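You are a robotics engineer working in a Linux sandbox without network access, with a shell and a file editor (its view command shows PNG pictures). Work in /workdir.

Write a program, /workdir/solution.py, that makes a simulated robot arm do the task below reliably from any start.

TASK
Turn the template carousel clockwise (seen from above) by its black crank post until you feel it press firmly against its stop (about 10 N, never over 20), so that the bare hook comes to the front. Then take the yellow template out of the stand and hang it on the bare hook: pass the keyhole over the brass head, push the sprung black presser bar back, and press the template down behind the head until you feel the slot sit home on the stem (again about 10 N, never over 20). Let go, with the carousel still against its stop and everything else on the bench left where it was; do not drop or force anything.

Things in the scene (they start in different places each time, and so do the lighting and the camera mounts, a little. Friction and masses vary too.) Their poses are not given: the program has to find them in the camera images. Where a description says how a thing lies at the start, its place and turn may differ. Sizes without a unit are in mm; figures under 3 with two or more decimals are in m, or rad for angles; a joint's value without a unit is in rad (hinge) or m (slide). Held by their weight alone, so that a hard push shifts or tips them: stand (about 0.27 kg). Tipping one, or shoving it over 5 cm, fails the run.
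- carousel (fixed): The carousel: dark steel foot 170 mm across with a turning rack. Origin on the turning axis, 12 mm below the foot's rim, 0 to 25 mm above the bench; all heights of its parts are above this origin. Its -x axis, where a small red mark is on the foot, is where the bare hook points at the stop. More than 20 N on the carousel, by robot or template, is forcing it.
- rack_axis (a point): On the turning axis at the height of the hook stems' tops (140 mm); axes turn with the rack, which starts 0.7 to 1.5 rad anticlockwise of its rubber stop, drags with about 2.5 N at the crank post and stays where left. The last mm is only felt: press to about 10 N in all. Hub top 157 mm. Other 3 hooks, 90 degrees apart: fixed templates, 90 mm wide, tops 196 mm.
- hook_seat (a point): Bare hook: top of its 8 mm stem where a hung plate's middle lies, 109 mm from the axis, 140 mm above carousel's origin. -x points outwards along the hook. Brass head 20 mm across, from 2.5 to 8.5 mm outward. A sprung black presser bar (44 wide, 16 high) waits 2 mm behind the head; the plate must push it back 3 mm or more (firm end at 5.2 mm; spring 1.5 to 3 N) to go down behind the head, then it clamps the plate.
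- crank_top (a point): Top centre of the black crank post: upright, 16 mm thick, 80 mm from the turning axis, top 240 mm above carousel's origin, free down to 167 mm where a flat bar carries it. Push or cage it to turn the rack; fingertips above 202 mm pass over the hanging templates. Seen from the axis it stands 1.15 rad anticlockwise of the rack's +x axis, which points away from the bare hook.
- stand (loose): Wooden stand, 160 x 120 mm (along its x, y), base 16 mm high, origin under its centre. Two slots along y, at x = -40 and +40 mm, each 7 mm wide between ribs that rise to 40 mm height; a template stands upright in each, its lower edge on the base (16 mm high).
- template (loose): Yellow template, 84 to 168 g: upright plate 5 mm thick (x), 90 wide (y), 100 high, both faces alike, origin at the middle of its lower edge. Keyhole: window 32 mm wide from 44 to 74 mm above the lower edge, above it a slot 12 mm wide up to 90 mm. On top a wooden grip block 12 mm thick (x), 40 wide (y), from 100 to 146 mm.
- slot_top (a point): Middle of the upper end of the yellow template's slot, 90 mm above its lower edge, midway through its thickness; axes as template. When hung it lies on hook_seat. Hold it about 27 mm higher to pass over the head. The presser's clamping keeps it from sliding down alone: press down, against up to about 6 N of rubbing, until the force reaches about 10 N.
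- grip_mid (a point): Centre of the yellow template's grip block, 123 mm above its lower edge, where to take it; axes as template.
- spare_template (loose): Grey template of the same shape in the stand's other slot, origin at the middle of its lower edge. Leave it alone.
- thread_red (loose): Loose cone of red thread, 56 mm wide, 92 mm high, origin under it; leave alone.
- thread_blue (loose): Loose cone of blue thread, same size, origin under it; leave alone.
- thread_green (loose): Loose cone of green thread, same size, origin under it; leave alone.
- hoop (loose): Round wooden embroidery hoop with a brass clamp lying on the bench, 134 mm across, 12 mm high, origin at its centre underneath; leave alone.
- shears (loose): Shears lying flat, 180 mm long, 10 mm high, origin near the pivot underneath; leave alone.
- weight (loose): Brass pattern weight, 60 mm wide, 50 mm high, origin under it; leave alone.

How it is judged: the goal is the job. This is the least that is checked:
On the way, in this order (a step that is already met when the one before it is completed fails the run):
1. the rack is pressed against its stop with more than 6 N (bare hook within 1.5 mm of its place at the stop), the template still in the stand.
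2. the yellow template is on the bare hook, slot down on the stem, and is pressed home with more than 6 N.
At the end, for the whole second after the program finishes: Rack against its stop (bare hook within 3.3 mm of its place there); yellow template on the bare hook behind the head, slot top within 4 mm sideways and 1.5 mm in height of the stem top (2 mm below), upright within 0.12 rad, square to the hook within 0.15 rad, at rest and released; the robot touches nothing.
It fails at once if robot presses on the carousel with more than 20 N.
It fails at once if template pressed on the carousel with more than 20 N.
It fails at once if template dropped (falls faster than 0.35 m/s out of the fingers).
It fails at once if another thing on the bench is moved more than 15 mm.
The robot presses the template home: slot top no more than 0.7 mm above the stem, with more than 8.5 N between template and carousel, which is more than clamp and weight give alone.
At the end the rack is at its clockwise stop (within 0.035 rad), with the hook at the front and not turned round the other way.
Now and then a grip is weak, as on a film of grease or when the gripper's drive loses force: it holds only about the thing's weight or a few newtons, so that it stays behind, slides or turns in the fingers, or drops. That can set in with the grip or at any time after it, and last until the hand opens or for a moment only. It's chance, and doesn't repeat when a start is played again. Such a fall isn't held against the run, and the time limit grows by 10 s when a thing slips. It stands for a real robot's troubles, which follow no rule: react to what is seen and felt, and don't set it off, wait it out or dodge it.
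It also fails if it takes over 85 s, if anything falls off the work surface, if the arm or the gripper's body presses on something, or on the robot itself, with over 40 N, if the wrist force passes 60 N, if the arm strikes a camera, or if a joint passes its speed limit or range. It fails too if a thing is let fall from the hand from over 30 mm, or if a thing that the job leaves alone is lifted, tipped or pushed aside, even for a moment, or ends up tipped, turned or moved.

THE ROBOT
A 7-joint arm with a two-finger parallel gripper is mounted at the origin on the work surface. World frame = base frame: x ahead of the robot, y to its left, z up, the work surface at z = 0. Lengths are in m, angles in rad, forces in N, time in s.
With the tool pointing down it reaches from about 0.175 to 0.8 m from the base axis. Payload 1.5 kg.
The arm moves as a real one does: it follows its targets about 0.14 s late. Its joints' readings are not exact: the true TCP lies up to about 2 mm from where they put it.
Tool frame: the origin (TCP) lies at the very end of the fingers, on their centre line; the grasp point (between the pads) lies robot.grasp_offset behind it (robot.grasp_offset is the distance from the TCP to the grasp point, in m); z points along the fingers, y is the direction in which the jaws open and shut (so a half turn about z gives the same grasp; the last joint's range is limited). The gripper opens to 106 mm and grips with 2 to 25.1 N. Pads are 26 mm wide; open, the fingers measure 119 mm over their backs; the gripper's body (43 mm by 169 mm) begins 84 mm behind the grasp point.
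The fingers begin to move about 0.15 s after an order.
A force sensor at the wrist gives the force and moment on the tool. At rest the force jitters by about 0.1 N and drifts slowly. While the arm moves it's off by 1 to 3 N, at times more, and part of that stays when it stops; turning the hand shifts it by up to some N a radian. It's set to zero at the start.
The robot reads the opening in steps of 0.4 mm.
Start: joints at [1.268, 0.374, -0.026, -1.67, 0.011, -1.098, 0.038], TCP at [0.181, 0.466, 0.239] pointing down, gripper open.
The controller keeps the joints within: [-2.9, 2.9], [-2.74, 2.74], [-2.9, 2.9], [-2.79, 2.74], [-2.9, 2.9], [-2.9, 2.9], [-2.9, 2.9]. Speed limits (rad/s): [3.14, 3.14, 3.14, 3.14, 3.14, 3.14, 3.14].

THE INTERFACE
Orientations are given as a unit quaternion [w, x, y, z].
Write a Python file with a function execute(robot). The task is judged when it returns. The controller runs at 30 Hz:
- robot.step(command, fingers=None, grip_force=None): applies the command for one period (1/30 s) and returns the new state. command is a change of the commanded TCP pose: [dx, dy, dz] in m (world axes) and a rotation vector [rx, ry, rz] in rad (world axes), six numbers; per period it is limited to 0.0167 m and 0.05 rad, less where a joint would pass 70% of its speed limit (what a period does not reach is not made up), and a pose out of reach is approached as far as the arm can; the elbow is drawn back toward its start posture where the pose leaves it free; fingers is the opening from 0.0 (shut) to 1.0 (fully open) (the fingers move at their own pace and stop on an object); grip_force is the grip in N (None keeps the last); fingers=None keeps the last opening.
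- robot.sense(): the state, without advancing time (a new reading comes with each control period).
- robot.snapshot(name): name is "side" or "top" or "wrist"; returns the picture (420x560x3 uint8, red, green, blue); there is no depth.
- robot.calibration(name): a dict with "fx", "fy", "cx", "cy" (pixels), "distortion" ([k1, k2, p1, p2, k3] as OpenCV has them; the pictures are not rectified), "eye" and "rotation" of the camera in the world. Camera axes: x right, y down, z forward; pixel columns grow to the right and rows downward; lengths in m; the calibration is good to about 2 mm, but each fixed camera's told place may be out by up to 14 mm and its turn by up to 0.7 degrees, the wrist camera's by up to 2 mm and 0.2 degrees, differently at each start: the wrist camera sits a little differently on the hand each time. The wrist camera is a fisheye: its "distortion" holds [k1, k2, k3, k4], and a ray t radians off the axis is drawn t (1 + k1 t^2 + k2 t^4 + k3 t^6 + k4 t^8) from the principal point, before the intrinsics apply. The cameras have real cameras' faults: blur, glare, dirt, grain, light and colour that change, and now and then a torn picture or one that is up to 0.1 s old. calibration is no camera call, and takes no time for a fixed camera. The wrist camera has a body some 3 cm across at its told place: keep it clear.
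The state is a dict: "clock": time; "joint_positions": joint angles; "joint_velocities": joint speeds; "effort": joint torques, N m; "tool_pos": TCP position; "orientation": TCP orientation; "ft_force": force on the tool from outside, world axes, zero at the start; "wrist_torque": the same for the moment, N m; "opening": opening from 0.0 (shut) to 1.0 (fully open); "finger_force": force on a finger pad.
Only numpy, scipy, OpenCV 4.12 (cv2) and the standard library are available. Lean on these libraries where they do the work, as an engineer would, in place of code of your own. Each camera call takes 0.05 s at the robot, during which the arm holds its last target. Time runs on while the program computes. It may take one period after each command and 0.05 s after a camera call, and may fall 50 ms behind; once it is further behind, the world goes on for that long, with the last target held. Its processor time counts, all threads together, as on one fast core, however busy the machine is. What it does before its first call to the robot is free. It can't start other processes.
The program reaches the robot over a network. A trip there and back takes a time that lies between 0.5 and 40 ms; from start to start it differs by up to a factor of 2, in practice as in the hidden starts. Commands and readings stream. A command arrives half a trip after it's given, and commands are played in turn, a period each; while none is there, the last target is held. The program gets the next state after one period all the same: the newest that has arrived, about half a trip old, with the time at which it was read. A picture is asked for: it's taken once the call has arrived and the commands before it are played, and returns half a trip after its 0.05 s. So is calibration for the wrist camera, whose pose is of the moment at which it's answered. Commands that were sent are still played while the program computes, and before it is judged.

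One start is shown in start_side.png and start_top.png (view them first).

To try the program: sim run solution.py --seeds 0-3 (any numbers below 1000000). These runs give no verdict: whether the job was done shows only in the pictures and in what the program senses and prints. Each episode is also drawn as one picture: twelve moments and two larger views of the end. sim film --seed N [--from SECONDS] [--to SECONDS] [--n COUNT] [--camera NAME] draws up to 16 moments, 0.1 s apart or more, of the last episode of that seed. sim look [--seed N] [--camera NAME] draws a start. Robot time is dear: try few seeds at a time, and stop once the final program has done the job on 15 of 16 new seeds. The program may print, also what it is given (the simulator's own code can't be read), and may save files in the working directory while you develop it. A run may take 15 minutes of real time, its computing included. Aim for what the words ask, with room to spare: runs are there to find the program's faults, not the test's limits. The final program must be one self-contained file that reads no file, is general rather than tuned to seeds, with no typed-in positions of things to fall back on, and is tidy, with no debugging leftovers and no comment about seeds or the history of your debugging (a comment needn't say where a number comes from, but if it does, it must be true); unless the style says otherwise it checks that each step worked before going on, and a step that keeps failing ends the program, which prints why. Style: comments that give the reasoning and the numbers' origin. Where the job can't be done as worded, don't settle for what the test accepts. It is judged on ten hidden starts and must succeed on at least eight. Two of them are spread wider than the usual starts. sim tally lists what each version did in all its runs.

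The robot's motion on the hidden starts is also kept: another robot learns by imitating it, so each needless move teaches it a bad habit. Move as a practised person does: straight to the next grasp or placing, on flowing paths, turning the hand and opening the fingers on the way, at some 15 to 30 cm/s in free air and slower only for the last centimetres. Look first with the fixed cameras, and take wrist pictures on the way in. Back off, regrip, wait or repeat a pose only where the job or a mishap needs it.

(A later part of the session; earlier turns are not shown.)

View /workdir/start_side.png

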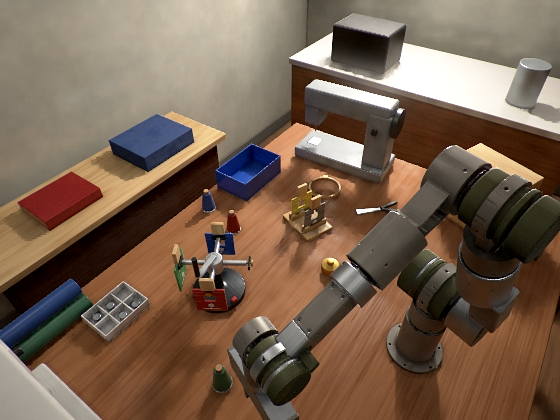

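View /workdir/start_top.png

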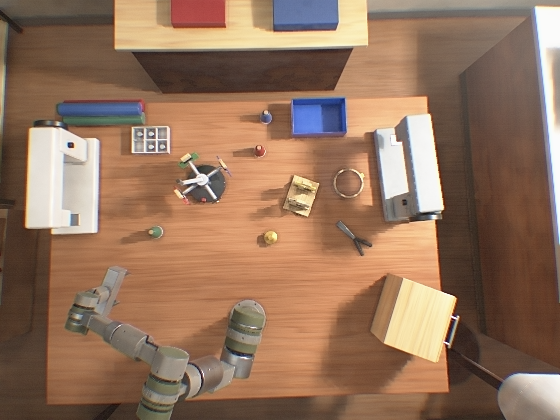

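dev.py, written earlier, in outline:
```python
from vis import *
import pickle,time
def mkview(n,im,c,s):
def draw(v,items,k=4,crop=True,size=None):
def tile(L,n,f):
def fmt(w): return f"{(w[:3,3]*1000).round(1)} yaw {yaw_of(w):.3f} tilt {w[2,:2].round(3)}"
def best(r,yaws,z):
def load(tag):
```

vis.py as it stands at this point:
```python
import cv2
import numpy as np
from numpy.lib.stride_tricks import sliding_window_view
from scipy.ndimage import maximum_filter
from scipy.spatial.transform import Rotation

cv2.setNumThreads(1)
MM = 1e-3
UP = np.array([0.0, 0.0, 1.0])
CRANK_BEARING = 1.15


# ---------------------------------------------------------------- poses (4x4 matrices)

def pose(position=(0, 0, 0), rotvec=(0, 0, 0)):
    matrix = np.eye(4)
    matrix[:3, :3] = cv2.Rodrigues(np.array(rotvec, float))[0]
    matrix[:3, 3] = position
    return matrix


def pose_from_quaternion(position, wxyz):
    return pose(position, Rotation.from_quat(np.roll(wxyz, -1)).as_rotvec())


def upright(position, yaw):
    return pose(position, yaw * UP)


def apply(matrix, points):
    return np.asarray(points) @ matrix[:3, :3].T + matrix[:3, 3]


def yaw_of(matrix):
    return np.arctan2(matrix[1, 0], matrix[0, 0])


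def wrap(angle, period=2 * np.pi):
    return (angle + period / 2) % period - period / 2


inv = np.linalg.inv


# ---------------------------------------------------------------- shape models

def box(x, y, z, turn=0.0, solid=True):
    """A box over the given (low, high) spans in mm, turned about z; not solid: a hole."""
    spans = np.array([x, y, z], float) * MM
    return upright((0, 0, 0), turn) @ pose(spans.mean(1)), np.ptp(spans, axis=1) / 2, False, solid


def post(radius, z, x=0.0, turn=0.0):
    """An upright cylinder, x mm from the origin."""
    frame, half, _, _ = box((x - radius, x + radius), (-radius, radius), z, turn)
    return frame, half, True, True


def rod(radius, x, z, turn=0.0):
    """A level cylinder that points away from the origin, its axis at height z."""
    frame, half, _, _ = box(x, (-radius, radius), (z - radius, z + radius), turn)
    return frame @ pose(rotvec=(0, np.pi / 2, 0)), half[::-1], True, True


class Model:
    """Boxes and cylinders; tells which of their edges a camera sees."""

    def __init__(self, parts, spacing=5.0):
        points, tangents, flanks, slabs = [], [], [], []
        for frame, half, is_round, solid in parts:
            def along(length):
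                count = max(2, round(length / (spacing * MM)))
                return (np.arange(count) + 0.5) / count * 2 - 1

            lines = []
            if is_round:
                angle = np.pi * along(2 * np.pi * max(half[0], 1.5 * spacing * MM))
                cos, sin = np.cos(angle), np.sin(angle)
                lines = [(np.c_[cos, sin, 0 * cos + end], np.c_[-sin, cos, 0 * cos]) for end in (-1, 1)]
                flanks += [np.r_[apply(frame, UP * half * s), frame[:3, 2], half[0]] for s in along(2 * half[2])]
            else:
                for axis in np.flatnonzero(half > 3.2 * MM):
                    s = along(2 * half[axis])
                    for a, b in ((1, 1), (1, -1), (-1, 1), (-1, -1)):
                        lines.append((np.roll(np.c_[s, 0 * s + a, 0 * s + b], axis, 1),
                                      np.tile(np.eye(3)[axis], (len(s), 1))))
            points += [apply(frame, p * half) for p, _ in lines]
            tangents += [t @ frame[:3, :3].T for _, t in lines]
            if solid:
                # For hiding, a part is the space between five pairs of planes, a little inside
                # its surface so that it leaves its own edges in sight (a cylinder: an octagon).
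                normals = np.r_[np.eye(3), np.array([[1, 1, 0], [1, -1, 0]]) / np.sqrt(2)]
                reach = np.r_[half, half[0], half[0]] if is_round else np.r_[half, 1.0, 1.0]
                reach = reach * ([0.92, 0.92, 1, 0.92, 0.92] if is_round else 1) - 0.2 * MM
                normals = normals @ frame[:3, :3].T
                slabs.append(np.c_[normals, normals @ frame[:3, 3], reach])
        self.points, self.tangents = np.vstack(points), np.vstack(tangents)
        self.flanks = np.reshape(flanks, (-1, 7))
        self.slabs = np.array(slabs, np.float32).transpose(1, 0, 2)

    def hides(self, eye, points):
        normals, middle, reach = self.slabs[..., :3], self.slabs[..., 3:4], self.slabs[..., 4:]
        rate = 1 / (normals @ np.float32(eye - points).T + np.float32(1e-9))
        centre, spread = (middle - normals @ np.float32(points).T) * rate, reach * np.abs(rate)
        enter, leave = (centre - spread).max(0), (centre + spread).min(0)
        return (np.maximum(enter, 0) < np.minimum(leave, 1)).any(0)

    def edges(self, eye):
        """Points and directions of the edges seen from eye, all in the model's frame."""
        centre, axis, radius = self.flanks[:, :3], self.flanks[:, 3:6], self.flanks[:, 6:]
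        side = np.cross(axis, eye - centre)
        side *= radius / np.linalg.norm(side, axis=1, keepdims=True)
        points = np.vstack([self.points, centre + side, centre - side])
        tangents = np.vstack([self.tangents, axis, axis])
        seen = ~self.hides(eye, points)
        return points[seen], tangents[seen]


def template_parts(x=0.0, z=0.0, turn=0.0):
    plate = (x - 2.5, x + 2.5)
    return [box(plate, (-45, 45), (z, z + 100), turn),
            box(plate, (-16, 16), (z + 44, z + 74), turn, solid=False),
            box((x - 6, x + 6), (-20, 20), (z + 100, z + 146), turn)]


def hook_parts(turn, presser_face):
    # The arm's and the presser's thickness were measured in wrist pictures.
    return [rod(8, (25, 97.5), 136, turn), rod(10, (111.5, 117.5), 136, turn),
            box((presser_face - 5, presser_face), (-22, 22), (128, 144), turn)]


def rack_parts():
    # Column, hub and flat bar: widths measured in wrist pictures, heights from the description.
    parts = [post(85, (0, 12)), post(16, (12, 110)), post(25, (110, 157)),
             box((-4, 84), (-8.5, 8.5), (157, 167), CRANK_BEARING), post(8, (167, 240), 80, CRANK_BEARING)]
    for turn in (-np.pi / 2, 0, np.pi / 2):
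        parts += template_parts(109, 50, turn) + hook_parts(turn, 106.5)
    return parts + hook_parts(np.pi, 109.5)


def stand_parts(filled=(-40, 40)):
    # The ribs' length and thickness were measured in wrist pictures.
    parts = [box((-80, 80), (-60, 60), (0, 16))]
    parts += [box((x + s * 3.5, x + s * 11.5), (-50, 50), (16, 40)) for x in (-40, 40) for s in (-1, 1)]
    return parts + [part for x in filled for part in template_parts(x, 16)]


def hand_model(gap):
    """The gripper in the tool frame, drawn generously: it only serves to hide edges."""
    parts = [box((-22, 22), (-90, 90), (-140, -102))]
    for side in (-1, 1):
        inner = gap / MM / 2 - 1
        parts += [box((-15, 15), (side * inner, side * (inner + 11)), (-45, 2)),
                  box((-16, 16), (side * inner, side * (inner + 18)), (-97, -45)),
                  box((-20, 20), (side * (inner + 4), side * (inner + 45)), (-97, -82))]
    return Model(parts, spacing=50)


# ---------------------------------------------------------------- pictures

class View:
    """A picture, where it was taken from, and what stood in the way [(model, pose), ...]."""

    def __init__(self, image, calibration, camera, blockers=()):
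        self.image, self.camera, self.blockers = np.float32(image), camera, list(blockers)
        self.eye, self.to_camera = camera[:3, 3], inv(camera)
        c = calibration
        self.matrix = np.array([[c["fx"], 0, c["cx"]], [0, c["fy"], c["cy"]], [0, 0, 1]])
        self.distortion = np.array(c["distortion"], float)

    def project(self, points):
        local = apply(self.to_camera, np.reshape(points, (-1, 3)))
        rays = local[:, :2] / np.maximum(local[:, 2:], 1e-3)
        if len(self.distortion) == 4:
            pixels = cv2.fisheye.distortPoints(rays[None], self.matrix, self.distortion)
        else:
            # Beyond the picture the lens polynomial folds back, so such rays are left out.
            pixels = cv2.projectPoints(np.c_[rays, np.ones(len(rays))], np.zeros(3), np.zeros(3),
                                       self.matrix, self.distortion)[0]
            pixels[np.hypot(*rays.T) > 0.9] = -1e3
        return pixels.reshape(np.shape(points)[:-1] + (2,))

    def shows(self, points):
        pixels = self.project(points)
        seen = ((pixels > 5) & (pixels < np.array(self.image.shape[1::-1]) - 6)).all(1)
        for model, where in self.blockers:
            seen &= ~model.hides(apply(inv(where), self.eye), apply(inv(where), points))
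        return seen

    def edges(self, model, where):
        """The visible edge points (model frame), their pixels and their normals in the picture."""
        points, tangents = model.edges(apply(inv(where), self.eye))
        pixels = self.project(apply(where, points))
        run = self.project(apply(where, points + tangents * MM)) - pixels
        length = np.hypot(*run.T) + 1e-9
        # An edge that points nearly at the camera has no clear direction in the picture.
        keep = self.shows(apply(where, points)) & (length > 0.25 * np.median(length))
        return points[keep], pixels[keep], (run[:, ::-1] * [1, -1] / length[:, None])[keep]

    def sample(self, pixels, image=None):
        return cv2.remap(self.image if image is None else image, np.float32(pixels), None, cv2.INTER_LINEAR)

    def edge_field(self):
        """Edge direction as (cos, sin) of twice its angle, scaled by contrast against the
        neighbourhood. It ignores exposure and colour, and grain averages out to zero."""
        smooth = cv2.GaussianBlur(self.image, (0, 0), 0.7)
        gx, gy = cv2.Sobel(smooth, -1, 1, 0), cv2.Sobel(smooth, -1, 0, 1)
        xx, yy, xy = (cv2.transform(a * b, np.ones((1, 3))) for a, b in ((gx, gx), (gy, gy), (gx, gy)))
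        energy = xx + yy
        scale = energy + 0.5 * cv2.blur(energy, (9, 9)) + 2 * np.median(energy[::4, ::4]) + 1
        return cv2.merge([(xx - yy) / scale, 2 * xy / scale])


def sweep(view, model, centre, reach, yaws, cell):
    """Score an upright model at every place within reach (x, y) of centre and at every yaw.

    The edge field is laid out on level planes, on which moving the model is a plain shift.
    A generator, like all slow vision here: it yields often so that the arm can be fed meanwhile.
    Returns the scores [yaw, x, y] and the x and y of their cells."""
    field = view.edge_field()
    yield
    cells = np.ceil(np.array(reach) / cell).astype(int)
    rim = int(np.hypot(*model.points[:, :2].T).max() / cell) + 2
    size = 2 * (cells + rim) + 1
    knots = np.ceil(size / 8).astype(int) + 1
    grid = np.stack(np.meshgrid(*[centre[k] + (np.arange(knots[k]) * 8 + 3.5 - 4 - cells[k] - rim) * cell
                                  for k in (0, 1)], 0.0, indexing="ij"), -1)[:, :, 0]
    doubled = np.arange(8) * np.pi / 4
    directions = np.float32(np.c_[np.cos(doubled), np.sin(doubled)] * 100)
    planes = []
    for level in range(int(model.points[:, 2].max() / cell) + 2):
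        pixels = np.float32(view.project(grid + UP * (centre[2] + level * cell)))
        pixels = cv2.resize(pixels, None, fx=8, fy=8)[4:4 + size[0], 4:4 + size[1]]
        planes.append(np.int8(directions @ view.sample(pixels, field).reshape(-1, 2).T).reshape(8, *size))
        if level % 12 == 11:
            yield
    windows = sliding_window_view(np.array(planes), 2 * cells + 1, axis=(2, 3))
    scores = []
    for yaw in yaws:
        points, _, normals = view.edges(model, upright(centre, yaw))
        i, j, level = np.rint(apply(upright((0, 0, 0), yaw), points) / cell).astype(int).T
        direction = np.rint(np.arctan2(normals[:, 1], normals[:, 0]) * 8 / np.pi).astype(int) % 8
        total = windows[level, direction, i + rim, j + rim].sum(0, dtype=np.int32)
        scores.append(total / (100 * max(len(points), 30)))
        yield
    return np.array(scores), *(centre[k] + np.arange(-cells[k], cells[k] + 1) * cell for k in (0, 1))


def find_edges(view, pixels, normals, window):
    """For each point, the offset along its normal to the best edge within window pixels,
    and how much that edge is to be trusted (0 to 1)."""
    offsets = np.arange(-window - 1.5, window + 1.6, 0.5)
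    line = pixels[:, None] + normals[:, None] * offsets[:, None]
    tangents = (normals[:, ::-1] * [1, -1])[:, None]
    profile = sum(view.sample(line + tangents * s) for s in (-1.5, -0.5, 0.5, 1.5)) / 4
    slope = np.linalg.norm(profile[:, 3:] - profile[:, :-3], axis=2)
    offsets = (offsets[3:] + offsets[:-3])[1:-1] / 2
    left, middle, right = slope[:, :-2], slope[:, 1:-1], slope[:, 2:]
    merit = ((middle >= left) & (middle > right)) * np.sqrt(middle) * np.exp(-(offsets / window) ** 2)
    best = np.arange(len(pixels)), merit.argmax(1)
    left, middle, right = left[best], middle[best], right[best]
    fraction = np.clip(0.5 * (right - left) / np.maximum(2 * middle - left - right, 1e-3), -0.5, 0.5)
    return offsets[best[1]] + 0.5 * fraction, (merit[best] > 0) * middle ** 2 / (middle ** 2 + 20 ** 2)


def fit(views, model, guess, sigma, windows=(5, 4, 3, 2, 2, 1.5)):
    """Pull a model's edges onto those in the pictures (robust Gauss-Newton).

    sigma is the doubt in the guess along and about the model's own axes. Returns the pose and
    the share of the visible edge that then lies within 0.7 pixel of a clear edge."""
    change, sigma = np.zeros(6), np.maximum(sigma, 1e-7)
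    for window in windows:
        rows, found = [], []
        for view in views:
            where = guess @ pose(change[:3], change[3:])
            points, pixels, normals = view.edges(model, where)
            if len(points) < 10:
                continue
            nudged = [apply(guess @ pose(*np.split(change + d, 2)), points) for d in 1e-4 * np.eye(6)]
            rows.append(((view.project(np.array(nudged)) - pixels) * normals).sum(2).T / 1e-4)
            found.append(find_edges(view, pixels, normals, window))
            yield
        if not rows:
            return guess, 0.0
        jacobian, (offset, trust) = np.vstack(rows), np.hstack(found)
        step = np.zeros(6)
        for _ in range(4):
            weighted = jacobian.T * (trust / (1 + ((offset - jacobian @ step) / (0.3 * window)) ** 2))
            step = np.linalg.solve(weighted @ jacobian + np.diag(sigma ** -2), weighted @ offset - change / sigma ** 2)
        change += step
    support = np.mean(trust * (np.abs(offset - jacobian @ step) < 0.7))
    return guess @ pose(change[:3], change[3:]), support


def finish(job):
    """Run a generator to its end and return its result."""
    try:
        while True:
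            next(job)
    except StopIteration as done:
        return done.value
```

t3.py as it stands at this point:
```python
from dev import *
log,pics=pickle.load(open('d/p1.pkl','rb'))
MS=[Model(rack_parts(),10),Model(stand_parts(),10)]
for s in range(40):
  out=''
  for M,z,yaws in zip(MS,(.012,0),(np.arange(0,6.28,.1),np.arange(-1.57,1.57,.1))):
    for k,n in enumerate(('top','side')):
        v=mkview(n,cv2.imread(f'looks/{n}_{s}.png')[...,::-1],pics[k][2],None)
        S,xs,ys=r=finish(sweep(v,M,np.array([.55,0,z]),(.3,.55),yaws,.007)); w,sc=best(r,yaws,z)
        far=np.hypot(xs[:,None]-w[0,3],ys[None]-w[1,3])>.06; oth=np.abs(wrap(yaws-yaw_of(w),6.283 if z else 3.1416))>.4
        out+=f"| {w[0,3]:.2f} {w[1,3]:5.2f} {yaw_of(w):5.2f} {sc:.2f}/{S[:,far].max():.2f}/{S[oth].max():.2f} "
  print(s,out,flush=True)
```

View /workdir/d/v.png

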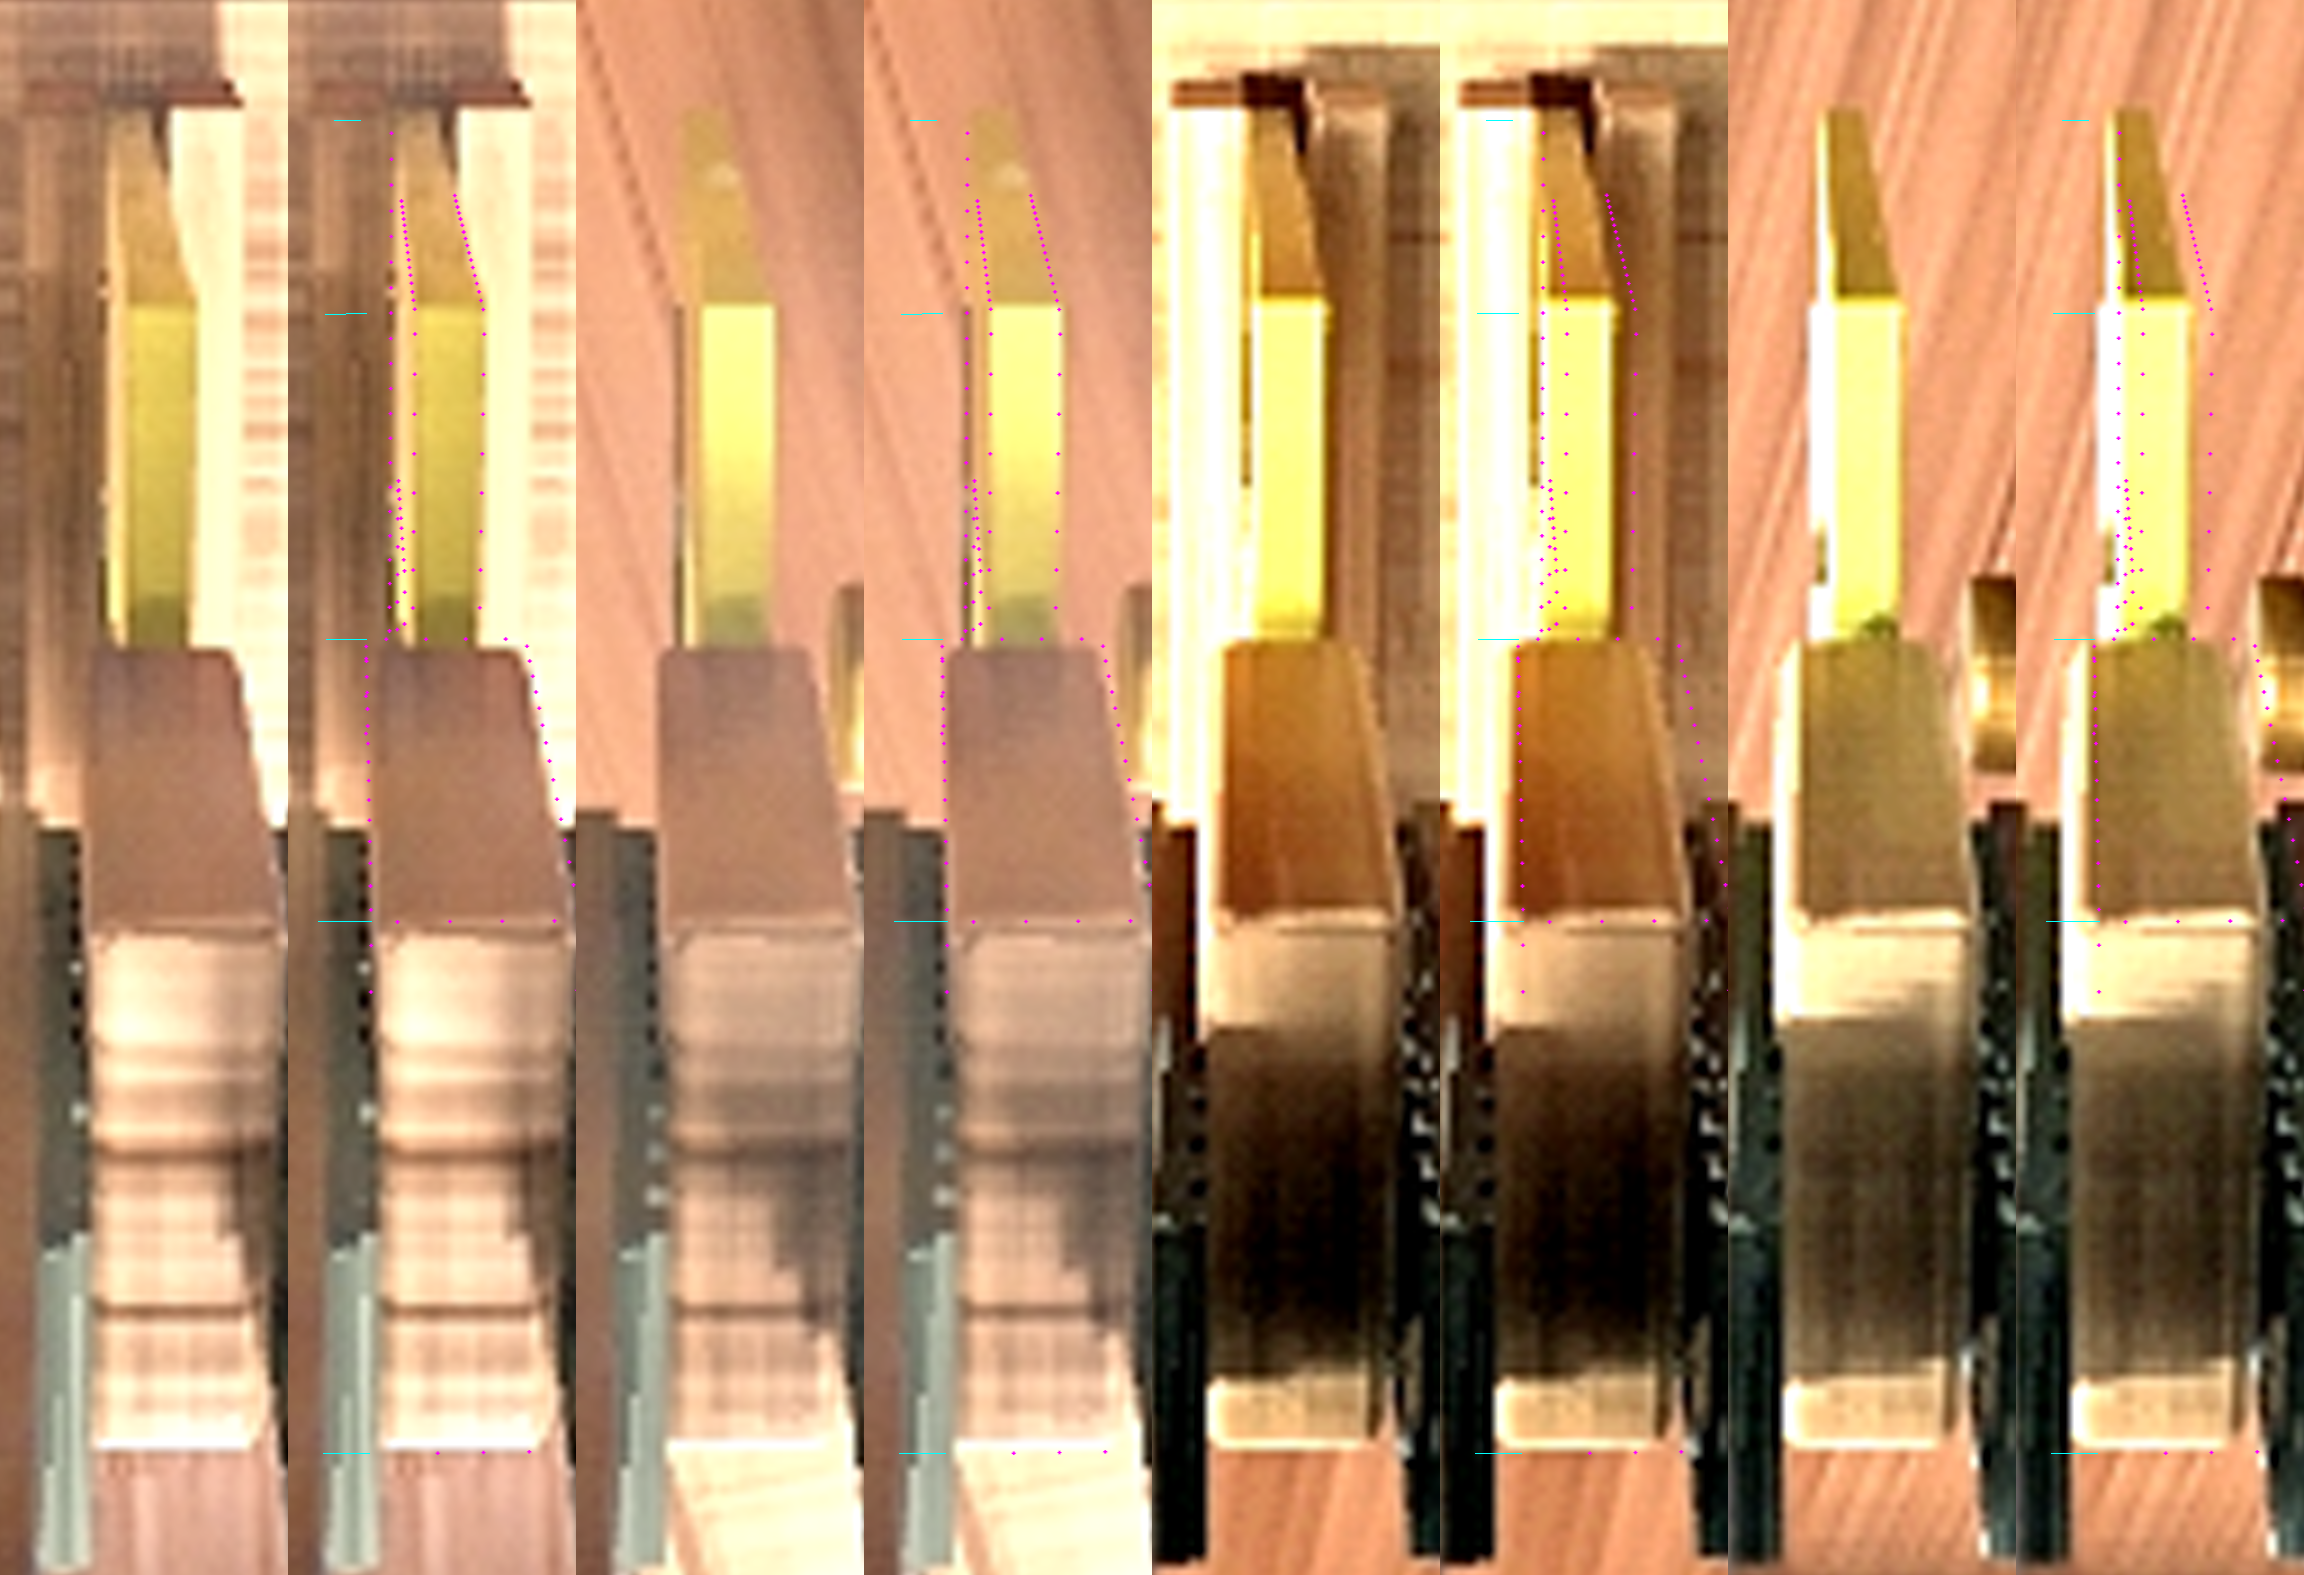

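```bash
cd /workdir; python3 - <<'E'
s=open('vis.py').read()
s=s.replace("        self.image, self.camera, self.blockers = np.float32(image), camera, list(blockers)\n","""        self.image = np.float32(image) * np.float32(128 / max(np.median(image[::6, ::6]), 8))
        self.camera, self.blockers = camera, list(blockers)
""")
open('vis.py','w').write(s)
E
cat > vis2.py <<'E'

RACK, RACK_OUTLINE = Model(rack_parts(), 4), Model(rack_parts(), 10)
STAND, STAND_OUTLINE = Model(stand_parts(), 4), Model(stand_parts(), 10)
TEMPLATE = Model(template_parts(), 3)


def peak(scores, xs, ys, yaws, z):
    a, i, j = np.unravel_index(scores.argmax(), scores.shape)
    return upright((xs[i], ys[j], z), yaws[a])


def survey(views, outline, z, yaws):
    """Search the whole bench in front of the arm; returns the thing's pose as each camera has it.

    Told poses that are 14 mm and 0.7 degrees out let the cameras disagree by centimetres, so
    each map of scores is spread by 3 cm before they are added."""
    maps, total = [], 0
    for view in views:
        scores, xs, ys = yield from sweep(view, outline, np.array([0.55, 0, z]), (0.3, 0.55), yaws, 0.007)
        maps.append(scores)
        total = total + np.array([cv2.dilate(s, np.ones((9, 9))) for s in np.float32(scores)])
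        yield
    a, i, j = np.unravel_index(total.argmax(), total.shape)
    a, i, j = np.abs(yaws - yaws[a]) < 0.15, np.abs(xs - xs[i]) < 0.036, np.abs(ys - ys[j]) < 0.036
    return [peak(scores[np.ix_(a, i, j)], xs[i], ys[j], yaws[a], z) for scores in maps]


def locate(view, outline, model, guess, heights, reach=0.05, turn=0.2):
    """Search around a guess in a wrist picture, then fit. Returns the pose and its support."""
    yaws = yaw_of(guess) + np.arange(-turn, turn + 0.01, 0.05)
    found = []
    for z in heights:
        scores, xs, ys = yield from sweep(view, outline, np.r_[guess[:2, 3], z], (reach, reach), yaws, 0.004)
        found.append((scores.max(), peak(scores, xs, ys, yaws, z)))
    return (yield from fit([view], model, max(found, key=lambda f: f[0])[1], UPRIGHT_DOUBT))

UPRIGHT_DOUBT = (0.01, 0.01, 0.005, 0, 0, 0.1)

def stop_from_mark(view, rack, dbg=False):
    """The rack's yaw at its stop, from the red mark on the foot; None unless it is plainly seen."""
    yaws = yaw_of(rack) - np.arange(0.4, 1.8, 0.02)
    # The mark is a 12 mm block about 74 mm from the axis (measured in wrist pictures).
    points = rack[:3, 3] + np.c_[-0.074 * np.cos(yaws), -0.074 * np.sin(yaws), 0 * yaws + 0.017]
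    seen = view.shows(points) & ~RACK.hides(apply(inv(rack), view.eye), apply(inv(rack), points))
    redness = np.where(seen, view.sample(view.project(points)[None])[0] @ [1, -2, 1], np.nan)
    if seen.sum() < 15:
        return None
    top = np.nanargmax(redness)
    floor = np.nanpercentile(redness, 15)
    half = (redness[top] + floor) / 2
    # The red must fade on both sides in plain view, or it may be the red template's edge.
    ends = [next((k for k in span if not redness[k] > half), None) for span in (range(top, -1, -1), range(top, len(yaws)))]
    if dbg: print(int(redness[top]),int(floor),ends,end=' ')
    if None in ends or not seen[ends].all() or redness[top] - floor < 15:
        return None
    return yaws[ends].mean()


def gauge(view, expected):
    """The template's pose from the wrist camera, which sees it edge-on between the fingers.

    Its long edges only show where its plane is. Slides and turns within the plane show in five
    short cross edges: two corners of the plate and three of the block. Every slip that leaves
    the block between the pads is tried, with a bonus for no slip. Returns the pose and the mean
    strength of the five edges (0 to 1)."""
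    expected, _ = yield from fit([view], TEMPLATE, expected, (0.002, 0, 0, 0, 0, 0), (4, 2, 1.5))
    slope = np.linalg.norm(cv2.Sobel(cv2.blur(view.image, (5, 1)), -1, 0, 1), axis=2) / 4
    strength = slope / (slope + 25)
    # (y, z) from the grip's middle; the block's corners are rounded, so they show 0.5 mm inside.
    y, z = np.array([(45, -123), (45, -23), (19.4, -23), (19.6, 22.6), (-19.6, 22.6)]).T * MM
    best = np.zeros(3)
    for spans, steps in (((0.010, 0.030, 0.30), (0.001, 0.002, 0.015)), ((0.001, 0.002, 0.016), (0.0002, 0.0005, 0.002))):
        side, rise, turn = (g.reshape(-1, 1) for g in np.meshgrid(
            *[b + np.arange(-span, span + step / 2, step) for b, span, step in zip(best, spans, steps)]))
        cos, sin = np.cos(turn), np.sin(turn)
        points = np.stack([0 * cos * y, side + y * cos - z * sin, 0.123 + rise + y * sin + z * cos], -1)
        pixels = view.project(apply(expected, points))
        blur = 0.8 if steps[0] > 0.0005 else 0.3
        support = view.sample(pixels.transpose(1, 0, 2), cv2.GaussianBlur(strength, (0, 0), blur)).mean(0)
        unmoved = np.exp(-0.5 * ((side / 0.004) ** 2 + (rise / 0.002) ** 2 + (turn / 0.01) ** 2))
        k = np.argmax(support + 0.08 * unmoved[:, 0])
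        best = np.r_[side[k], rise[k], turn[k]]
        yield
    return expected @ pose((0, best[0], 0.123 + best[1]), (best[2], 0, 0)) @ pose(-0.123 * UP), support[k]
E
cat > t7.py <<'E'
from dev import *
exec(open('vis2.py').read())
rng=np.random.default_rng(0)
for tag in ('3658','757e'):
    st,V=load(tag)
    for i in range(7,13):
        v=V[i]; w=v.tool@inv(GRIP); t=time.process_time()
        p,q=finish(gauge(v,w)); o=f"{tag} {i} {fmt(inv(w)@p)} {q:.2f} {time.process_time()-t:.3f} |"
        for k in range(5):
            e=w@pose((0,rng.uniform(-.004,.004),.123+rng.uniform(-.01,.025)),(rng.uniform(-.15,.15),0,0))@pose(-.123*UP)
            p,q=finish(gauge(v,e)); d=inv(w)@p; o+=f" {(apply(d,.09*UP)-.09*UP)[1:].round(4)*1000} {d[2,1]:.2f} q{q:.2f}"
        print(o)
    print('empty',finish(gauge(V[5],V[5].tool@inv(GRIP)))[1],finish(gauge(V[2],V[2].tool@inv(GRIP)))[1])
E
cat > t8.py <<'E'
from dev import *
exec(open('vis2.py').read())
log,pics=pickle.load(open('d/p1.pkl','rb'))
for s in range(40):
    V=[mkview(n,cv2.imread(f'looks/{n}_{s}.png')[...,::-1],pics[k][2],None) for k,n in enumerate(('top','side'))]
    R=finish(survey(V,RACK_OUTLINE,.012,np.arange(-.2,2.4,.1))); S=finish(survey(V,STAND_OUTLINE,0,np.arange(-1.5,1.6,.1)))
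    print(s,*[f"{w[0,3]:.2f} {w[1,3]:.2f} {yaw_of(w):.1f} |" for w in R+S],end=' ')
    for v,r in zip(V,R):
        r,q=finish(fit([v],RACK_OUTLINE,r,UPRIGHT_DOUBT,(2,1.5,1.5))); m=stop_from_mark(v,r,True); print('->',m and (round(float(m),2),round(float(yaw_of(r)-m),2)),end=' | ')
    print()
E
export OMP_NUM_THREADS=1; python3 t7.py > o2 & python3 t8.py; wait; cat o2
```

```text
0 0.66 -0.01 1.0 | 0.63 0.01 1.0 | 0.52 -0.18 -0.1 | 0.49 -0.15 -0.1 | 36 8 [40, 56] -> (-0.32, 1.36) | -> None | 
1 0.62 0.18 1.2 | 0.59 0.20 1.2 | 0.45 -0.17 0.1 | 0.44 -0.17 0.2 | 81 2 [22, 38] -> (0.23, 1.0) | -> None | 
2 0.61 0.04 0.9 | 0.59 0.04 0.9 | 0.50 -0.38 -0.6 | 0.49 -0.36 -0.6 | 83 2 [34, 49] -> (-0.33, 1.23) | -> None | 
3 0.67 0.11 1.2 | 0.63 0.18 1.2 | 0.48 -0.24 0.3 | 0.45 -0.19 0.4 | 92 5 [24, 40] -> (0.15, 1.04) | -> None | 
4 0.63 0.14 0.9 | 0.62 0.20 1.0 | 0.45 -0.33 0.1 | 0.47 -0.29 0.2 | 84 -1 [21, 38] -> (-0.07, 0.99) | 19 1 [13, 16] -> None | 
5 0.65 0.17 0.6 | 0.61 0.20 0.6 | 0.47 -0.22 -0.2 | 0.45 -0.19 -0.2 | 65 7 [11, 27] -> (-0.17, 0.78) | 118 0 [6, 19] -> (-0.01, 0.65) | 
6 0.63 0.10 1.4 | 0.61 0.14 1.4 | 0.45 -0.19 0.1 | 0.45 -0.15 0.2 | 95 11 [49, 65] -> None | -> None | 
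7 0.65 0.15 0.8 | 0.63 0.18 0.8 | 0.54 -0.36 0.5 | 0.56 -0.36 0.6 | 105 5 [20, 37] -> (-0.23, 0.97) | 126 -9 [16, 28] -> None | 
8 0.61 0.16 1.2 | 0.56 0.18 1.3 | 0.42 -0.24 -0.4 | 0.40 -0.23 -0.3 | 92 3 [45, 63] -> (-0.24, 1.48) | -> None | 
9 0.64 0.09 1.5 | 0.61 0.10 1.4 | 0.44 -0.14 0.1 | 0.42 -0.13 0.0 | 47 13 [36, 53] -> (0.17, 1.29) | -> None | 
10 0.66 0.11 0.9 | 0.59 0.13 0.9 | 0.49 -0.27 -0.1 | 0.45 -0.24 0.0 | 93 6 [29, 46] -> (-0.28, 1.15) | 5 -8 [13, 17] -> None | 
11 0.60 0.10 0.5 | 0.60 0.12 0.6 | 0.43 -0.43 0.5 | 0.45 -0.43 0.5 | 31 2 [13, 29] -> (-0.29, 0.82) | 118 6 [12, 24] -> (-0.18, 0.76) | 
12 0.61 0.19 0.7 | 0.58 0.18 0.8 | 0.42 -0.19 0.6 | 0.40 -0.22 0.6 | 78 7 [24, 40] -> (-0.27, 1.04) | 94 -8 [19, 27] -> None | 
13 0.60 0.18 0.6 | 0.57 0.19 0.6 | 0.47 -0.24 0.4 | 0.42 -0.21 0.5 | 90 0 [11, 28] -> (-0.17, 0.79) | 156 3 [10, 22] -> (-0.11, 0.72) | 
14 0.63 0.08 1.4 | 0.57 0.11 1.4 | 0.52 -0.28 0.2 | 0.47 -0.25 0.3 | 81 1 [36, 52] -> (0.13, 1.28) | -> None | 
15 0.72 0.10 0.9 | 0.68 0.13 0.9 | 0.54 -0.36 0.1 | 0.49 -0.32 0.2 | 80 -1 [33, 50] -> (-0.31, 1.23) | 39 -2 [17, 20] -> None | 
16 0.66 0.06 1.1 | 0.66 0.10 1.2 | 0.47 -0.20 0.1 | 0.49 -0.17 0.2 | 94 8 [33, 49] -> (-0.1, 1.22) | -> None | 
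17 0.66 0.05 0.8 | 0.63 0.08 0.8 | 0.39 -0.35 -0.3 | 0.38 -0.33 -0.3 | 96 8 [17, 34] -> (-0.15, 0.91) | 125 -1 [13, 24] -> None | 
18 0.65 0.13 1.2 | 0.59 0.17 1.2 | 0.51 -0.23 0.1 | 0.47 -0.20 0.3 | 65 7 [49, 68] -> None | -> None | 
19 0.62 0.19 0.7 | 0.61 0.20 0.7 | 0.44 -0.17 0.0 | 0.44 -0.15 0.0 | 78 2 [21, 37] -> (-0.3, 0.98) | 127 -2 [20, 33] -> None | 
20 0.63 0.13 1.0 | 0.60 0.12 1.1 | 0.37 -0.34 0.1 | 0.40 -0.36 0.1 | 68 5 [25, 41] -> (-0.04, 1.06) | -> None | 
21 0.63 0.15 1.0 | 0.61 0.16 1.0 | 0.42 -0.24 0.7 | 0.41 -0.22 0.7 | 74 8 [35, 51] -> (-0.29, 1.26) | 44 1 [12, 15] -> None | 
22 0.64 0.08 1.1 | 0.61 0.11 1.1 | 0.48 -0.22 -0.1 | 0.46 -0.19 -0.2 | 81 4 [25, 41] -> (0.08, 1.06) | -> None | 
23 0.66 0.13 1.0 | 0.64 0.13 1.0 | 0.54 -0.24 0.4 | 0.55 -0.27 0.5 | 70 8 [35, 52] -> (-0.3, 1.27) | -> None | 
24 0.65 0.10 1.2 | 0.63 0.12 1.3 | 0.45 -0.41 -0.7 | 0.46 -0.41 -0.6 | 101 5 [32, 48] -> (0.05, 1.2) | -> None | 
25 0.62 0.04 0.6 | 0.56 0.06 0.6 | 0.48 -0.14 -0.3 | 0.44 -0.14 -0.3 | 85 4 [9, 23] -> (-0.08, 0.72) | 186 13 [4, 18] -> (0.02, 0.62) | 
26 0.60 0.08 1.1 | 0.54 0.11 1.1 | 0.45 -0.29 -0.1 | 0.42 -0.27 0.0 | 86 10 [22, 37] -> (0.11, 0.99) | -> None | 
27 0.66 0.13 1.3 | 0.61 0.15 1.3 | 0.56 -0.29 0.5 | 0.53 -0.28 0.6 | 84 4 [28, 45] -> (0.2, 1.13) | -> None | 
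28 0.64 0.15 0.4 | 0.66 0.17 0.4 | 0.49 -0.33 0.2 | 0.52 -0.31 0.2 | 91 10 [11, 26] -> (-0.33, 0.77) | 135 -2 [10, 23] -> (-0.29, 0.73) | 
29 0.59 0.10 0.7 | 0.58 0.13 0.7 | 0.37 -0.32 -0.5 | 0.35 -0.29 -0.5 | 97 1 [12, 29] -> (-0.14, 0.81) | 169 0 [11, 24] -> (-0.08, 0.75) | 
30 0.54 0.22 1.4 | 0.51 0.22 1.4 | 0.48 -0.39 0.1 | 0.46 -0.38 0.2 | 97 5 [39, 55] -> (0.05, 1.34) | -> None | 
31 0.65 0.06 1.2 | 0.64 0.07 1.2 | 0.38 -0.20 0.6 | 0.38 -0.20 0.6 | 99 5 [36, 54] -> (-0.11, 1.3) | -> None | 
32 0.66 0.11 1.2 | 0.63 0.12 1.2 | 0.52 -0.24 0.4 | 0.49 -0.21 0.4 | 76 4 [46, 66] -> (-0.29, 1.52) | -> None | 
33 0.73 0.16 1.0 | 0.72 0.15 1.0 | 0.61 -0.26 0.0 | 0.63 -0.26 0.0 | 75 4 [32, 48] -> (-0.21, 1.2) | 27 4 [16, 19] -> None | 
34 0.60 0.17 1.1 | 0.59 0.20 1.2 | 0.49 -0.22 -0.3 | 0.51 -0.21 -0.2 | 83 4 [28, 44] -> (0.02, 1.12) | -> None | 
35 0.62 0.20 1.1 | 0.60 0.22 1.1 | 0.49 -0.39 0.2 | 0.47 -0.34 0.3 | 83 8 [11, 27] -> (0.27, 0.78) | -> None | 
36 0.71 0.21 1.2 | 0.68 0.20 1.2 | 0.62 -0.25 -0.4 | 0.61 -0.25 -0.3 | 78 9 [37, 53] -> (-0.14, 1.3) | -> None | 
37 0.68 0.01 1.1 | 0.68 0.06 1.1 | 0.39 -0.29 -0.1 | 0.40 -0.23 -0.2 | 74 9 [20, 37] -> (0.11, 0.97) | -> None | 
38 0.66 0.06 1.5 | 0.63 0.08 1.6 | 0.43 -0.29 -0.4 | 0.43 -0.29 -0.3 | 96 7 [46, 62] -> None | -> None | 
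39 0.63 0.13 1.1 | 0.59 0.13 1.0 | 0.44 -0.26 0.7 | 0.41 -0.27 0.6 | 62 8 [32, 48] -> (-0.16, 1.2) | -> None | 
3658 7 [  0.1  16.1 -20.9] yaw -0.000 tilt [0.    0.183] 0.75 0.051 | [  1.  -12.7] 0.13 q0.70 [0.7 1.4] 0.01 q0.70 [  1.2 -12.2] 0.13 q0.70 [  1.2 -12.5] 0.13 q0.70 [ -0.1 -20.9] 0.18 q0.74
3658 8 [ -0.   18.6 -21.4] yaw -0.000 tilt [0.    0.205] 0.74 0.049 | [0.7 0.7] 0.01 q0.72 [0.8 1. ] 0.01 q0.72 [0.8 1.1] 0.01 q0.72 [  0.4 -22.3] 0.20 q0.74 [0.8 1.3] 0.01 q0.73
3658 9 [-0.   0.4 -0.5] yaw -0.000 tilt [-0. -0.] 0.63 0.050 | [-20.6  20.9] -0.40 q0.63 [-7.3 35.9] -0.08 q0.66 [-7.1 36.3] -0.08 q0.65 [-4.9 38.2] -0.10 q0.64 [1.  2.8] -0.02 q0.62
3658 10 [-0.   0.4 -0.5] yaw -0.000 tilt [-0. -0.] 0.63 0.054 | [  0.1 -23.2] 0.20 q0.63 [-6.5 36.8] -0.08 q0.64 [-22.6  15.3] -0.34 q0.64 [ -1.4 -23.3] 0.15 q0.63 [-2.3  7.3] -0.35 q0.62
3658 11 [-0.  1.  0.] yaw -0.000 tilt [0.    0.002] 0.69 0.053 | [-21.4  18.7] -0.40 q0.67 [ 0.6 -0.6] 0.00 q0.69 [ 0.7 -0.2] 0.00 q0.69 [1.  0.4] 0.00 q0.69 [ 0.8 -0.1] 0.00 q0.70
3658 12 [-0.  1.  0.] yaw -0.000 tilt [0.    0.002] 0.65 0.051 | [-7.1 36. ] -0.08 q0.65 [-6.8 36.7] -0.08 q0.68 [-7.  36.4] -0.08 q0.67 [-6.8 36.7] -0.08 q0.67 [ 0.7 -0.2] 0.00 q0.66
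empty 0.6521214 0.5201954
757e 7 [-1.1  1.   0. ] yaw 0.000 tilt [0.    0.002] 0.84 0.046 | [1.  0.5] 0.00 q0.84 [2.1 1.4] 0.04 q0.80 [1.  0.3] 0.00 q0.85 [ -0.5 -11.3] 0.06 q0.86 [1.  0.4] -0.00 q0.84
757e 8 [-1.3  1.   0.5] yaw 0.000 tilt [-0.  0.] 0.82 0.044 | [  1.3 -10.8] 0.09 q0.84 [ 5.8 -0.2] 0.19 q0.81 [  1.1 -11.2] 0.09 q0.85 [  1.2 -11.1] 0.09 q0.84 [ 4.1 -1. ] 0.17 q0.83
757e 9 [-1.4  1.   0. ] yaw 0.000 tilt [-0.     0.002] 0.82 0.044 | [ 0.8 -0.2] 0.00 q0.81 [0.8 0. ] 0.00 q0.82 [1.  0.2] 0.00 q0.82 [0.9 0.1] 0.00 q0.82 [0.9 0.2] 0.00 q0.82
757e 10 [-1.4  1.   0. ] yaw 0.000 tilt [-0.     0.002] 0.76 0.044 | [-10.1  38.4] -0.04 q0.84 [1.7 0.9] 0.00 q0.75 [-9.6 39.3] -0.04 q0.80 [-10.1  38.6] -0.04 q0.82 [ -0.3 -10.5] 0.06 q0.75
757e 11 [-1.9  1.   0.5] yaw 0.000 tilt [ 0. -0.] 0.77 0.044 | [2.1 2.5] -0.00 q0.77 [2.2 2.7] -0.00 q0.77 [1.4 1.8] -0.00 q0.78 [-13.5  28. ] -0.02 q0.80 [-5.4 45.1] -0.07 q0.84
757e 12 [-1.8  1.   0. ] yaw -0.000 tilt [0.    0.002] 0.78 0.048 | [-13.3  28.4] -0.02 q0.80 [1.  0.5] -0.00 q0.78 [1.3 1.3] -0.00 q0.78 [0.9 0.3] -0.00 q0.79 [0.9 0.1] -0.00 q0.79
empty 0.5753591 0.5547416
```

```bash
cd /workdir; python3 - <<'E'
s=open('vis2.py').read()
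s=s[:s.index("def stop_from_mark")]+'''
def stop_from_mark(view, rack):
    """The rack's yaw at its stop, from the red mark on the foot; None if that is not in sight.

    It goes by the first red clockwise of the bare hook. Should that be the red template's edge
    instead, the guess is early, which only makes the slow part of the turn longer."""
    yaws = yaw_of(rack) - np.arange(0.36, 1.7, 0.02)
    # The mark is a block about 12 mm wide, 74 mm from the axis (measured in wrist pictures).
    points = rack[:3, 3] + np.c_[-0.074 * np.cos(yaws), -0.074 * np.sin(yaws), 0 * yaws + 0.017]
    seen = view.shows(points) & ~RACK.hides(apply(inv(rack), view.eye), apply(inv(rack), points))
    redness = (view.sample(view.project(points)[None])[0] @ [1, -2, 1])[np.cumprod(seen) > 0]
    if len(redness) < 20 or redness.max() - np.percentile(redness, 15) < 18:
        return None
    # Colour is blurred: in the top camera the red reaches half strength 0.16 rad before its middle.
    return yaws[np.argmax(redness > (redness.max() + np.percentile(redness, 15)) / 2)] - 0.16


def yellowness(colours):
    """About 0.2 on the yellow plate and 0 on wood or grey, whatever the exposure."""
    return colours @ np.float32([-1, 2, -1]) / (colours.sum(-1) + 40)


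def yellow_side(view, stand):
    """Positive if the template in the stand's +x slot looks the yellower one; 0 if one is hidden."""
    y, z = (g.ravel() for g in np.meshgrid([-42, -34, -26, 26, 34, 42], [50, 65, 80, 95, 110]))
    plate = np.vstack([np.c_[0 * y + x, y, z] for x in (-2.5, 2.5)] + [np.c_[0 * y, y, 0 * y + 116]]) * MM
    means = []
    for x in (-0.04, 0.04):
        points = plate + [x, 0, 0]
        points = apply(stand, points[~STAND.hides(apply(inv(stand), view.eye), points)])
        points = points[view.shows(points)] if len(points) else points
        if len(points) < 8:
            return 0.0
        means.append(yellowness(view.sample(view.project(points)[None])).mean())
    return means[1] - means[0]


def gauge(view, expected, spans):
    """The template's pose from the wrist camera, which sees it edge-on between the fingers.

    Its long edges only show where its plane is. A slide or turn within the plane shows in five
    short cross edges (two corners of the plate, three of the block) and in where the yellow
    ends. spans: how far to search sideways, in height and in turn about the grip's middle.
    Returns the pose and how well it matches (0 to 1)."""
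    expected, _ = yield from fit([view], TEMPLATE, expected, (0.002, 0, 0, 0, 0, 0), (4, 2, 1.5))
    image = cv2.blur(view.image, (5, 1))
    slope = np.linalg.norm(cv2.Sobel(image, -1, 0, 1), axis=2) / 4
    strength, yellow = cv2.GaussianBlur(slope / (slope + 25), (0, 0), 0.5), yellowness(image)
    # (y, z) from the grip's middle. The block's corners are rounded and show about 0.5 mm inside.
    edges = [(45, -123), (45, -23), (19.4, -23), (19.6, 22.6), (-19.6, 22.6)]
    plate, block = [(45, -90), (45, -50), (41, -23), (32, -23), (23, -23)], [(20, -13), (20, -2), (20, 10)]
    y, z = np.array(edges + plate + block).T * MM
    best, spans = np.zeros(3), np.array(spans)
    for reach, steps in ((spans, (0.0006, 0.0015, 0.015)), (np.minimum(spans, (0.0006, 0.0015, 0.015)), (0.0002, 0.0005, 0.003))):
        axes = [b + np.linspace(-r, r, 2 * int(np.ceil(r / step)) + 1) for b, r, step in zip(best, reach, steps)]
        side, rise, turn = (g.ravel() for g in np.meshgrid(*axes))
        cos, sin, y, z = np.cos(turn), np.sin(turn), y.reshape(-1, 1), z.reshape(-1, 1)
        points = np.stack([0 * cos * y, side + y * cos - z * sin, 0.123 + rise + y * sin + z * cos], -1)
        pixels = view.project(apply(expected, points))
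        tint = view.sample(pixels[5:], yellow)
        match = (0.7 * view.sample(pixels[:5], strength).mean(0)
                 + 0.3 * np.clip((tint[:5].mean(0) - tint[5:].mean(0)) / 0.12, -1, 1))
        doubt = sum((value / max(span, 1e-6)) ** 2 for value, span in zip((side, rise, turn), spans))
        k = np.argmax(match - 0.02 * doubt)
        best = np.r_[side[k], rise[k], turn[k]]
        yield
    return expected @ pose((0, best[0], 0.123 + best[1]), (best[2], 0, 0)) @ pose(-0.123 * UP), match[k]
'''
open('vis2.py','w').write(s)
E
cat > t7.py <<'E'
from dev import *
exec(open('vis2.py').read())
NAR=(.0006,.001,0.003); WIDE=(.006,.024,.15)
for tag in ('3658','757e'):
    st,V=load(tag)
    p,q=finish(gauge(V[7],V[7].tool@inv(GRIP),(.004,.002,0))); H=inv(V[7].tool)@p; print(fmt(GRIP@H),q)
    for i in range(8,13):
        v=V[i]; w=v.tool@H; o=f'{i}'
        for sd,r,tu in ((0,0,0),(0,.003,0),(0,.006,0),(0,.012,0),(0,.02,0),(0,0,.04),(0,0,-.1),(.003,0,0)):
            e=w@pose((0,sd,.123+r),(tu,0,0))@pose(-.123*UP)
            t=time.process_time(); p,q=finish(gauge(v,e,NAR)); p2,q2=finish(gauge(v,e,WIDE)); d=inv(w)@p2
            o+=f" | {q:.2f} {q2:.2f} {((apply(d,.09*UP)-.09*UP)[1:]*1000).round()} {d[2,1]:.2f}"
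        print(o,round(time.process_time()-t,2))
    print('empty',[round(float(finish(gauge(V[k],V[k].tool@H,s))[1]),2) for k in (2,4,5,6,13) for s in (NAR,WIDE)])
E
export OMP_NUM_THREADS=1; python3 t7.py
```

```text
[0.1 0.6 1.5] yaw -0.000 tilt [ 0. -0.] 0.72908556
8 | 0.76 0.78 [ 0. -0.] 0.01 | 0.70 0.78 [ 0. -0.] 0.01 | 0.71 0.78 [ 0. -0.] 0.01 | 0.47 0.78 [ 0. -0.] 0.01 | 0.44 0.78 [ 0. -0.] 0.01 | 0.72 0.78 [ 0. -1.] 0.02 | 0.54 0.78 [ 0. -0.] 0.01 | 0.58 0.78 [ 0. -1.] 0.01 0.08
9 | 0.68 0.71 [-0. -2.] 0.00 | 0.68 0.71 [-0. -2.] -0.00 | 0.62 0.70 [0. 2.] -0.02 | 0.38 0.70 [0. 2.] -0.02 | 0.42 0.71 [-0. -2.] -0.00 | 0.64 0.71 [-0. -2.] -0.00 | 0.52 0.71 [-0. -2.] -0.00 | 0.51 0.71 [-0. -2.] 0.00 0.09
10 | 0.68 0.71 [-0. -2.] 0.00 | 0.65 0.71 [-0. -2.] -0.00 | 0.61 0.71 [-0. -2.] 0.00 | 0.43 0.71 [-0. -2.] 0.00 | 0.48 0.71 [-0. -2.] -0.00 | 0.64 0.71 [-0. -2.] 0.00 | 0.52 0.71 [-0. -2.] -0.00 | 0.52 0.71 [-0. -2.] 0.00 0.09
11 | 0.75 0.75 [-0. -2.] 0.00 | 0.71 0.75 [-0. -2.] 0.00 | 0.65 0.75 [-0. -2.] 0.00 | 0.45 0.75 [-0. -2.] 0.00 | 0.46 0.75 [-0. -2.] 0.00 | 0.64 0.75 [ 0. -1.] 0.00 | 0.53 0.75 [ 0. -2.] 0.00 | 0.54 0.75 [-0. -2.] 0.00 0.08
12 | 0.71 0.73 [-0. -2.] 0.00 | 0.68 0.73 [-0. -2.] 0.00 | 0.65 0.73 [-0. -2.] 0.00 | 0.44 0.73 [ 0. -1.] -0.00 | 0.46 0.73 [-0. -2.] 0.00 | 0.63 0.73 [ 0. -1.] 0.00 | 0.51 0.73 [ 0. -2.] 0.00 | 0.51 0.73 [-0. -2.] 0.00 0.08
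empty [0.25, 0.59, 0.2, 0.36, 0.26, 0.59, 0.31, 0.59, 0.05, 0.43]
[-1.1  0.9  0.5] yaw 0.000 tilt [0. 0.] 0.87099904
8 | 0.86 0.86 [1. 1.] -0.00 | 0.86 0.86 [1. 1.] -0.00 | 0.70 0.86 [1. 1.] -0.00 | 0.53 0.86 [1. 1.] -0.00 | 0.46 0.86 [0. 1.] -0.00 | 0.79 0.86 [0. 1.] -0.00 | 0.64 0.85 [1. 1.] -0.00 | 0.74 0.86 [1. 2.] -0.00 0.07
9 | 0.76 0.76 [-0.  0.] 0.00 | 0.72 0.76 [ 0. -0.] -0.00 | 0.65 0.76 [ 0. -0.] -0.00 | 0.57 0.76 [-0.  0.] 0.00 | 0.46 0.77 [ 0. -0.] 0.00 | 0.67 0.76 [0. 0.] 0.00 | 0.53 0.76 [-0. -0.] 0.00 | 0.63 0.76 [0. 0.] -0.00 0.08
10 | 0.72 0.72 [-0.  0.] 0.00 | 0.69 0.73 [ 0. -0.] -0.00 | 0.61 0.73 [ 0. -0.] -0.00 | 0.54 0.73 [-0.  0.] 0.00 | 0.45 0.78 [-8. 43.] -0.06 | 0.68 0.74 [0. 0.] 0.00 | 0.53 0.70 [-3.  1.] -0.21 | 0.64 0.73 [-0. -0.] 0.00 0.07
11 | 0.78 0.78 [-0.  0.] 0.00 | 0.73 0.78 [ 0. -0.] -0.00 | 0.66 0.78 [ 0. -0.] -0.00 | 0.65 0.78 [-0.  0.] 0.00 | 0.44 0.78 [0. 1.] -0.00 | 0.66 0.78 [0. 1.] -0.00 | 0.56 0.76 [ 0. -0.] -0.00 | 0.66 0.78 [0. 1.] -0.00 0.07
12 | 0.78 0.78 [-0. -0.] 0.00 | 0.72 0.78 [-0. -0.] -0.00 | 0.62 0.78 [-0. -1.] -0.00 | 0.57 0.78 [-0. -0.] 0.00 | 0.48 0.79 [ 0. -0.] 0.00 | 0.65 0.79 [-0. -1.] 0.00 | 0.54 0.78 [ 0. -0.] -0.00 | 0.69 0.78 [0. 0.] 0.00 0.07
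empty [0.51, 0.67, 0.23, 0.4, 0.1, 0.37, 0.42, 0.66, 0.54, 0.7]
```

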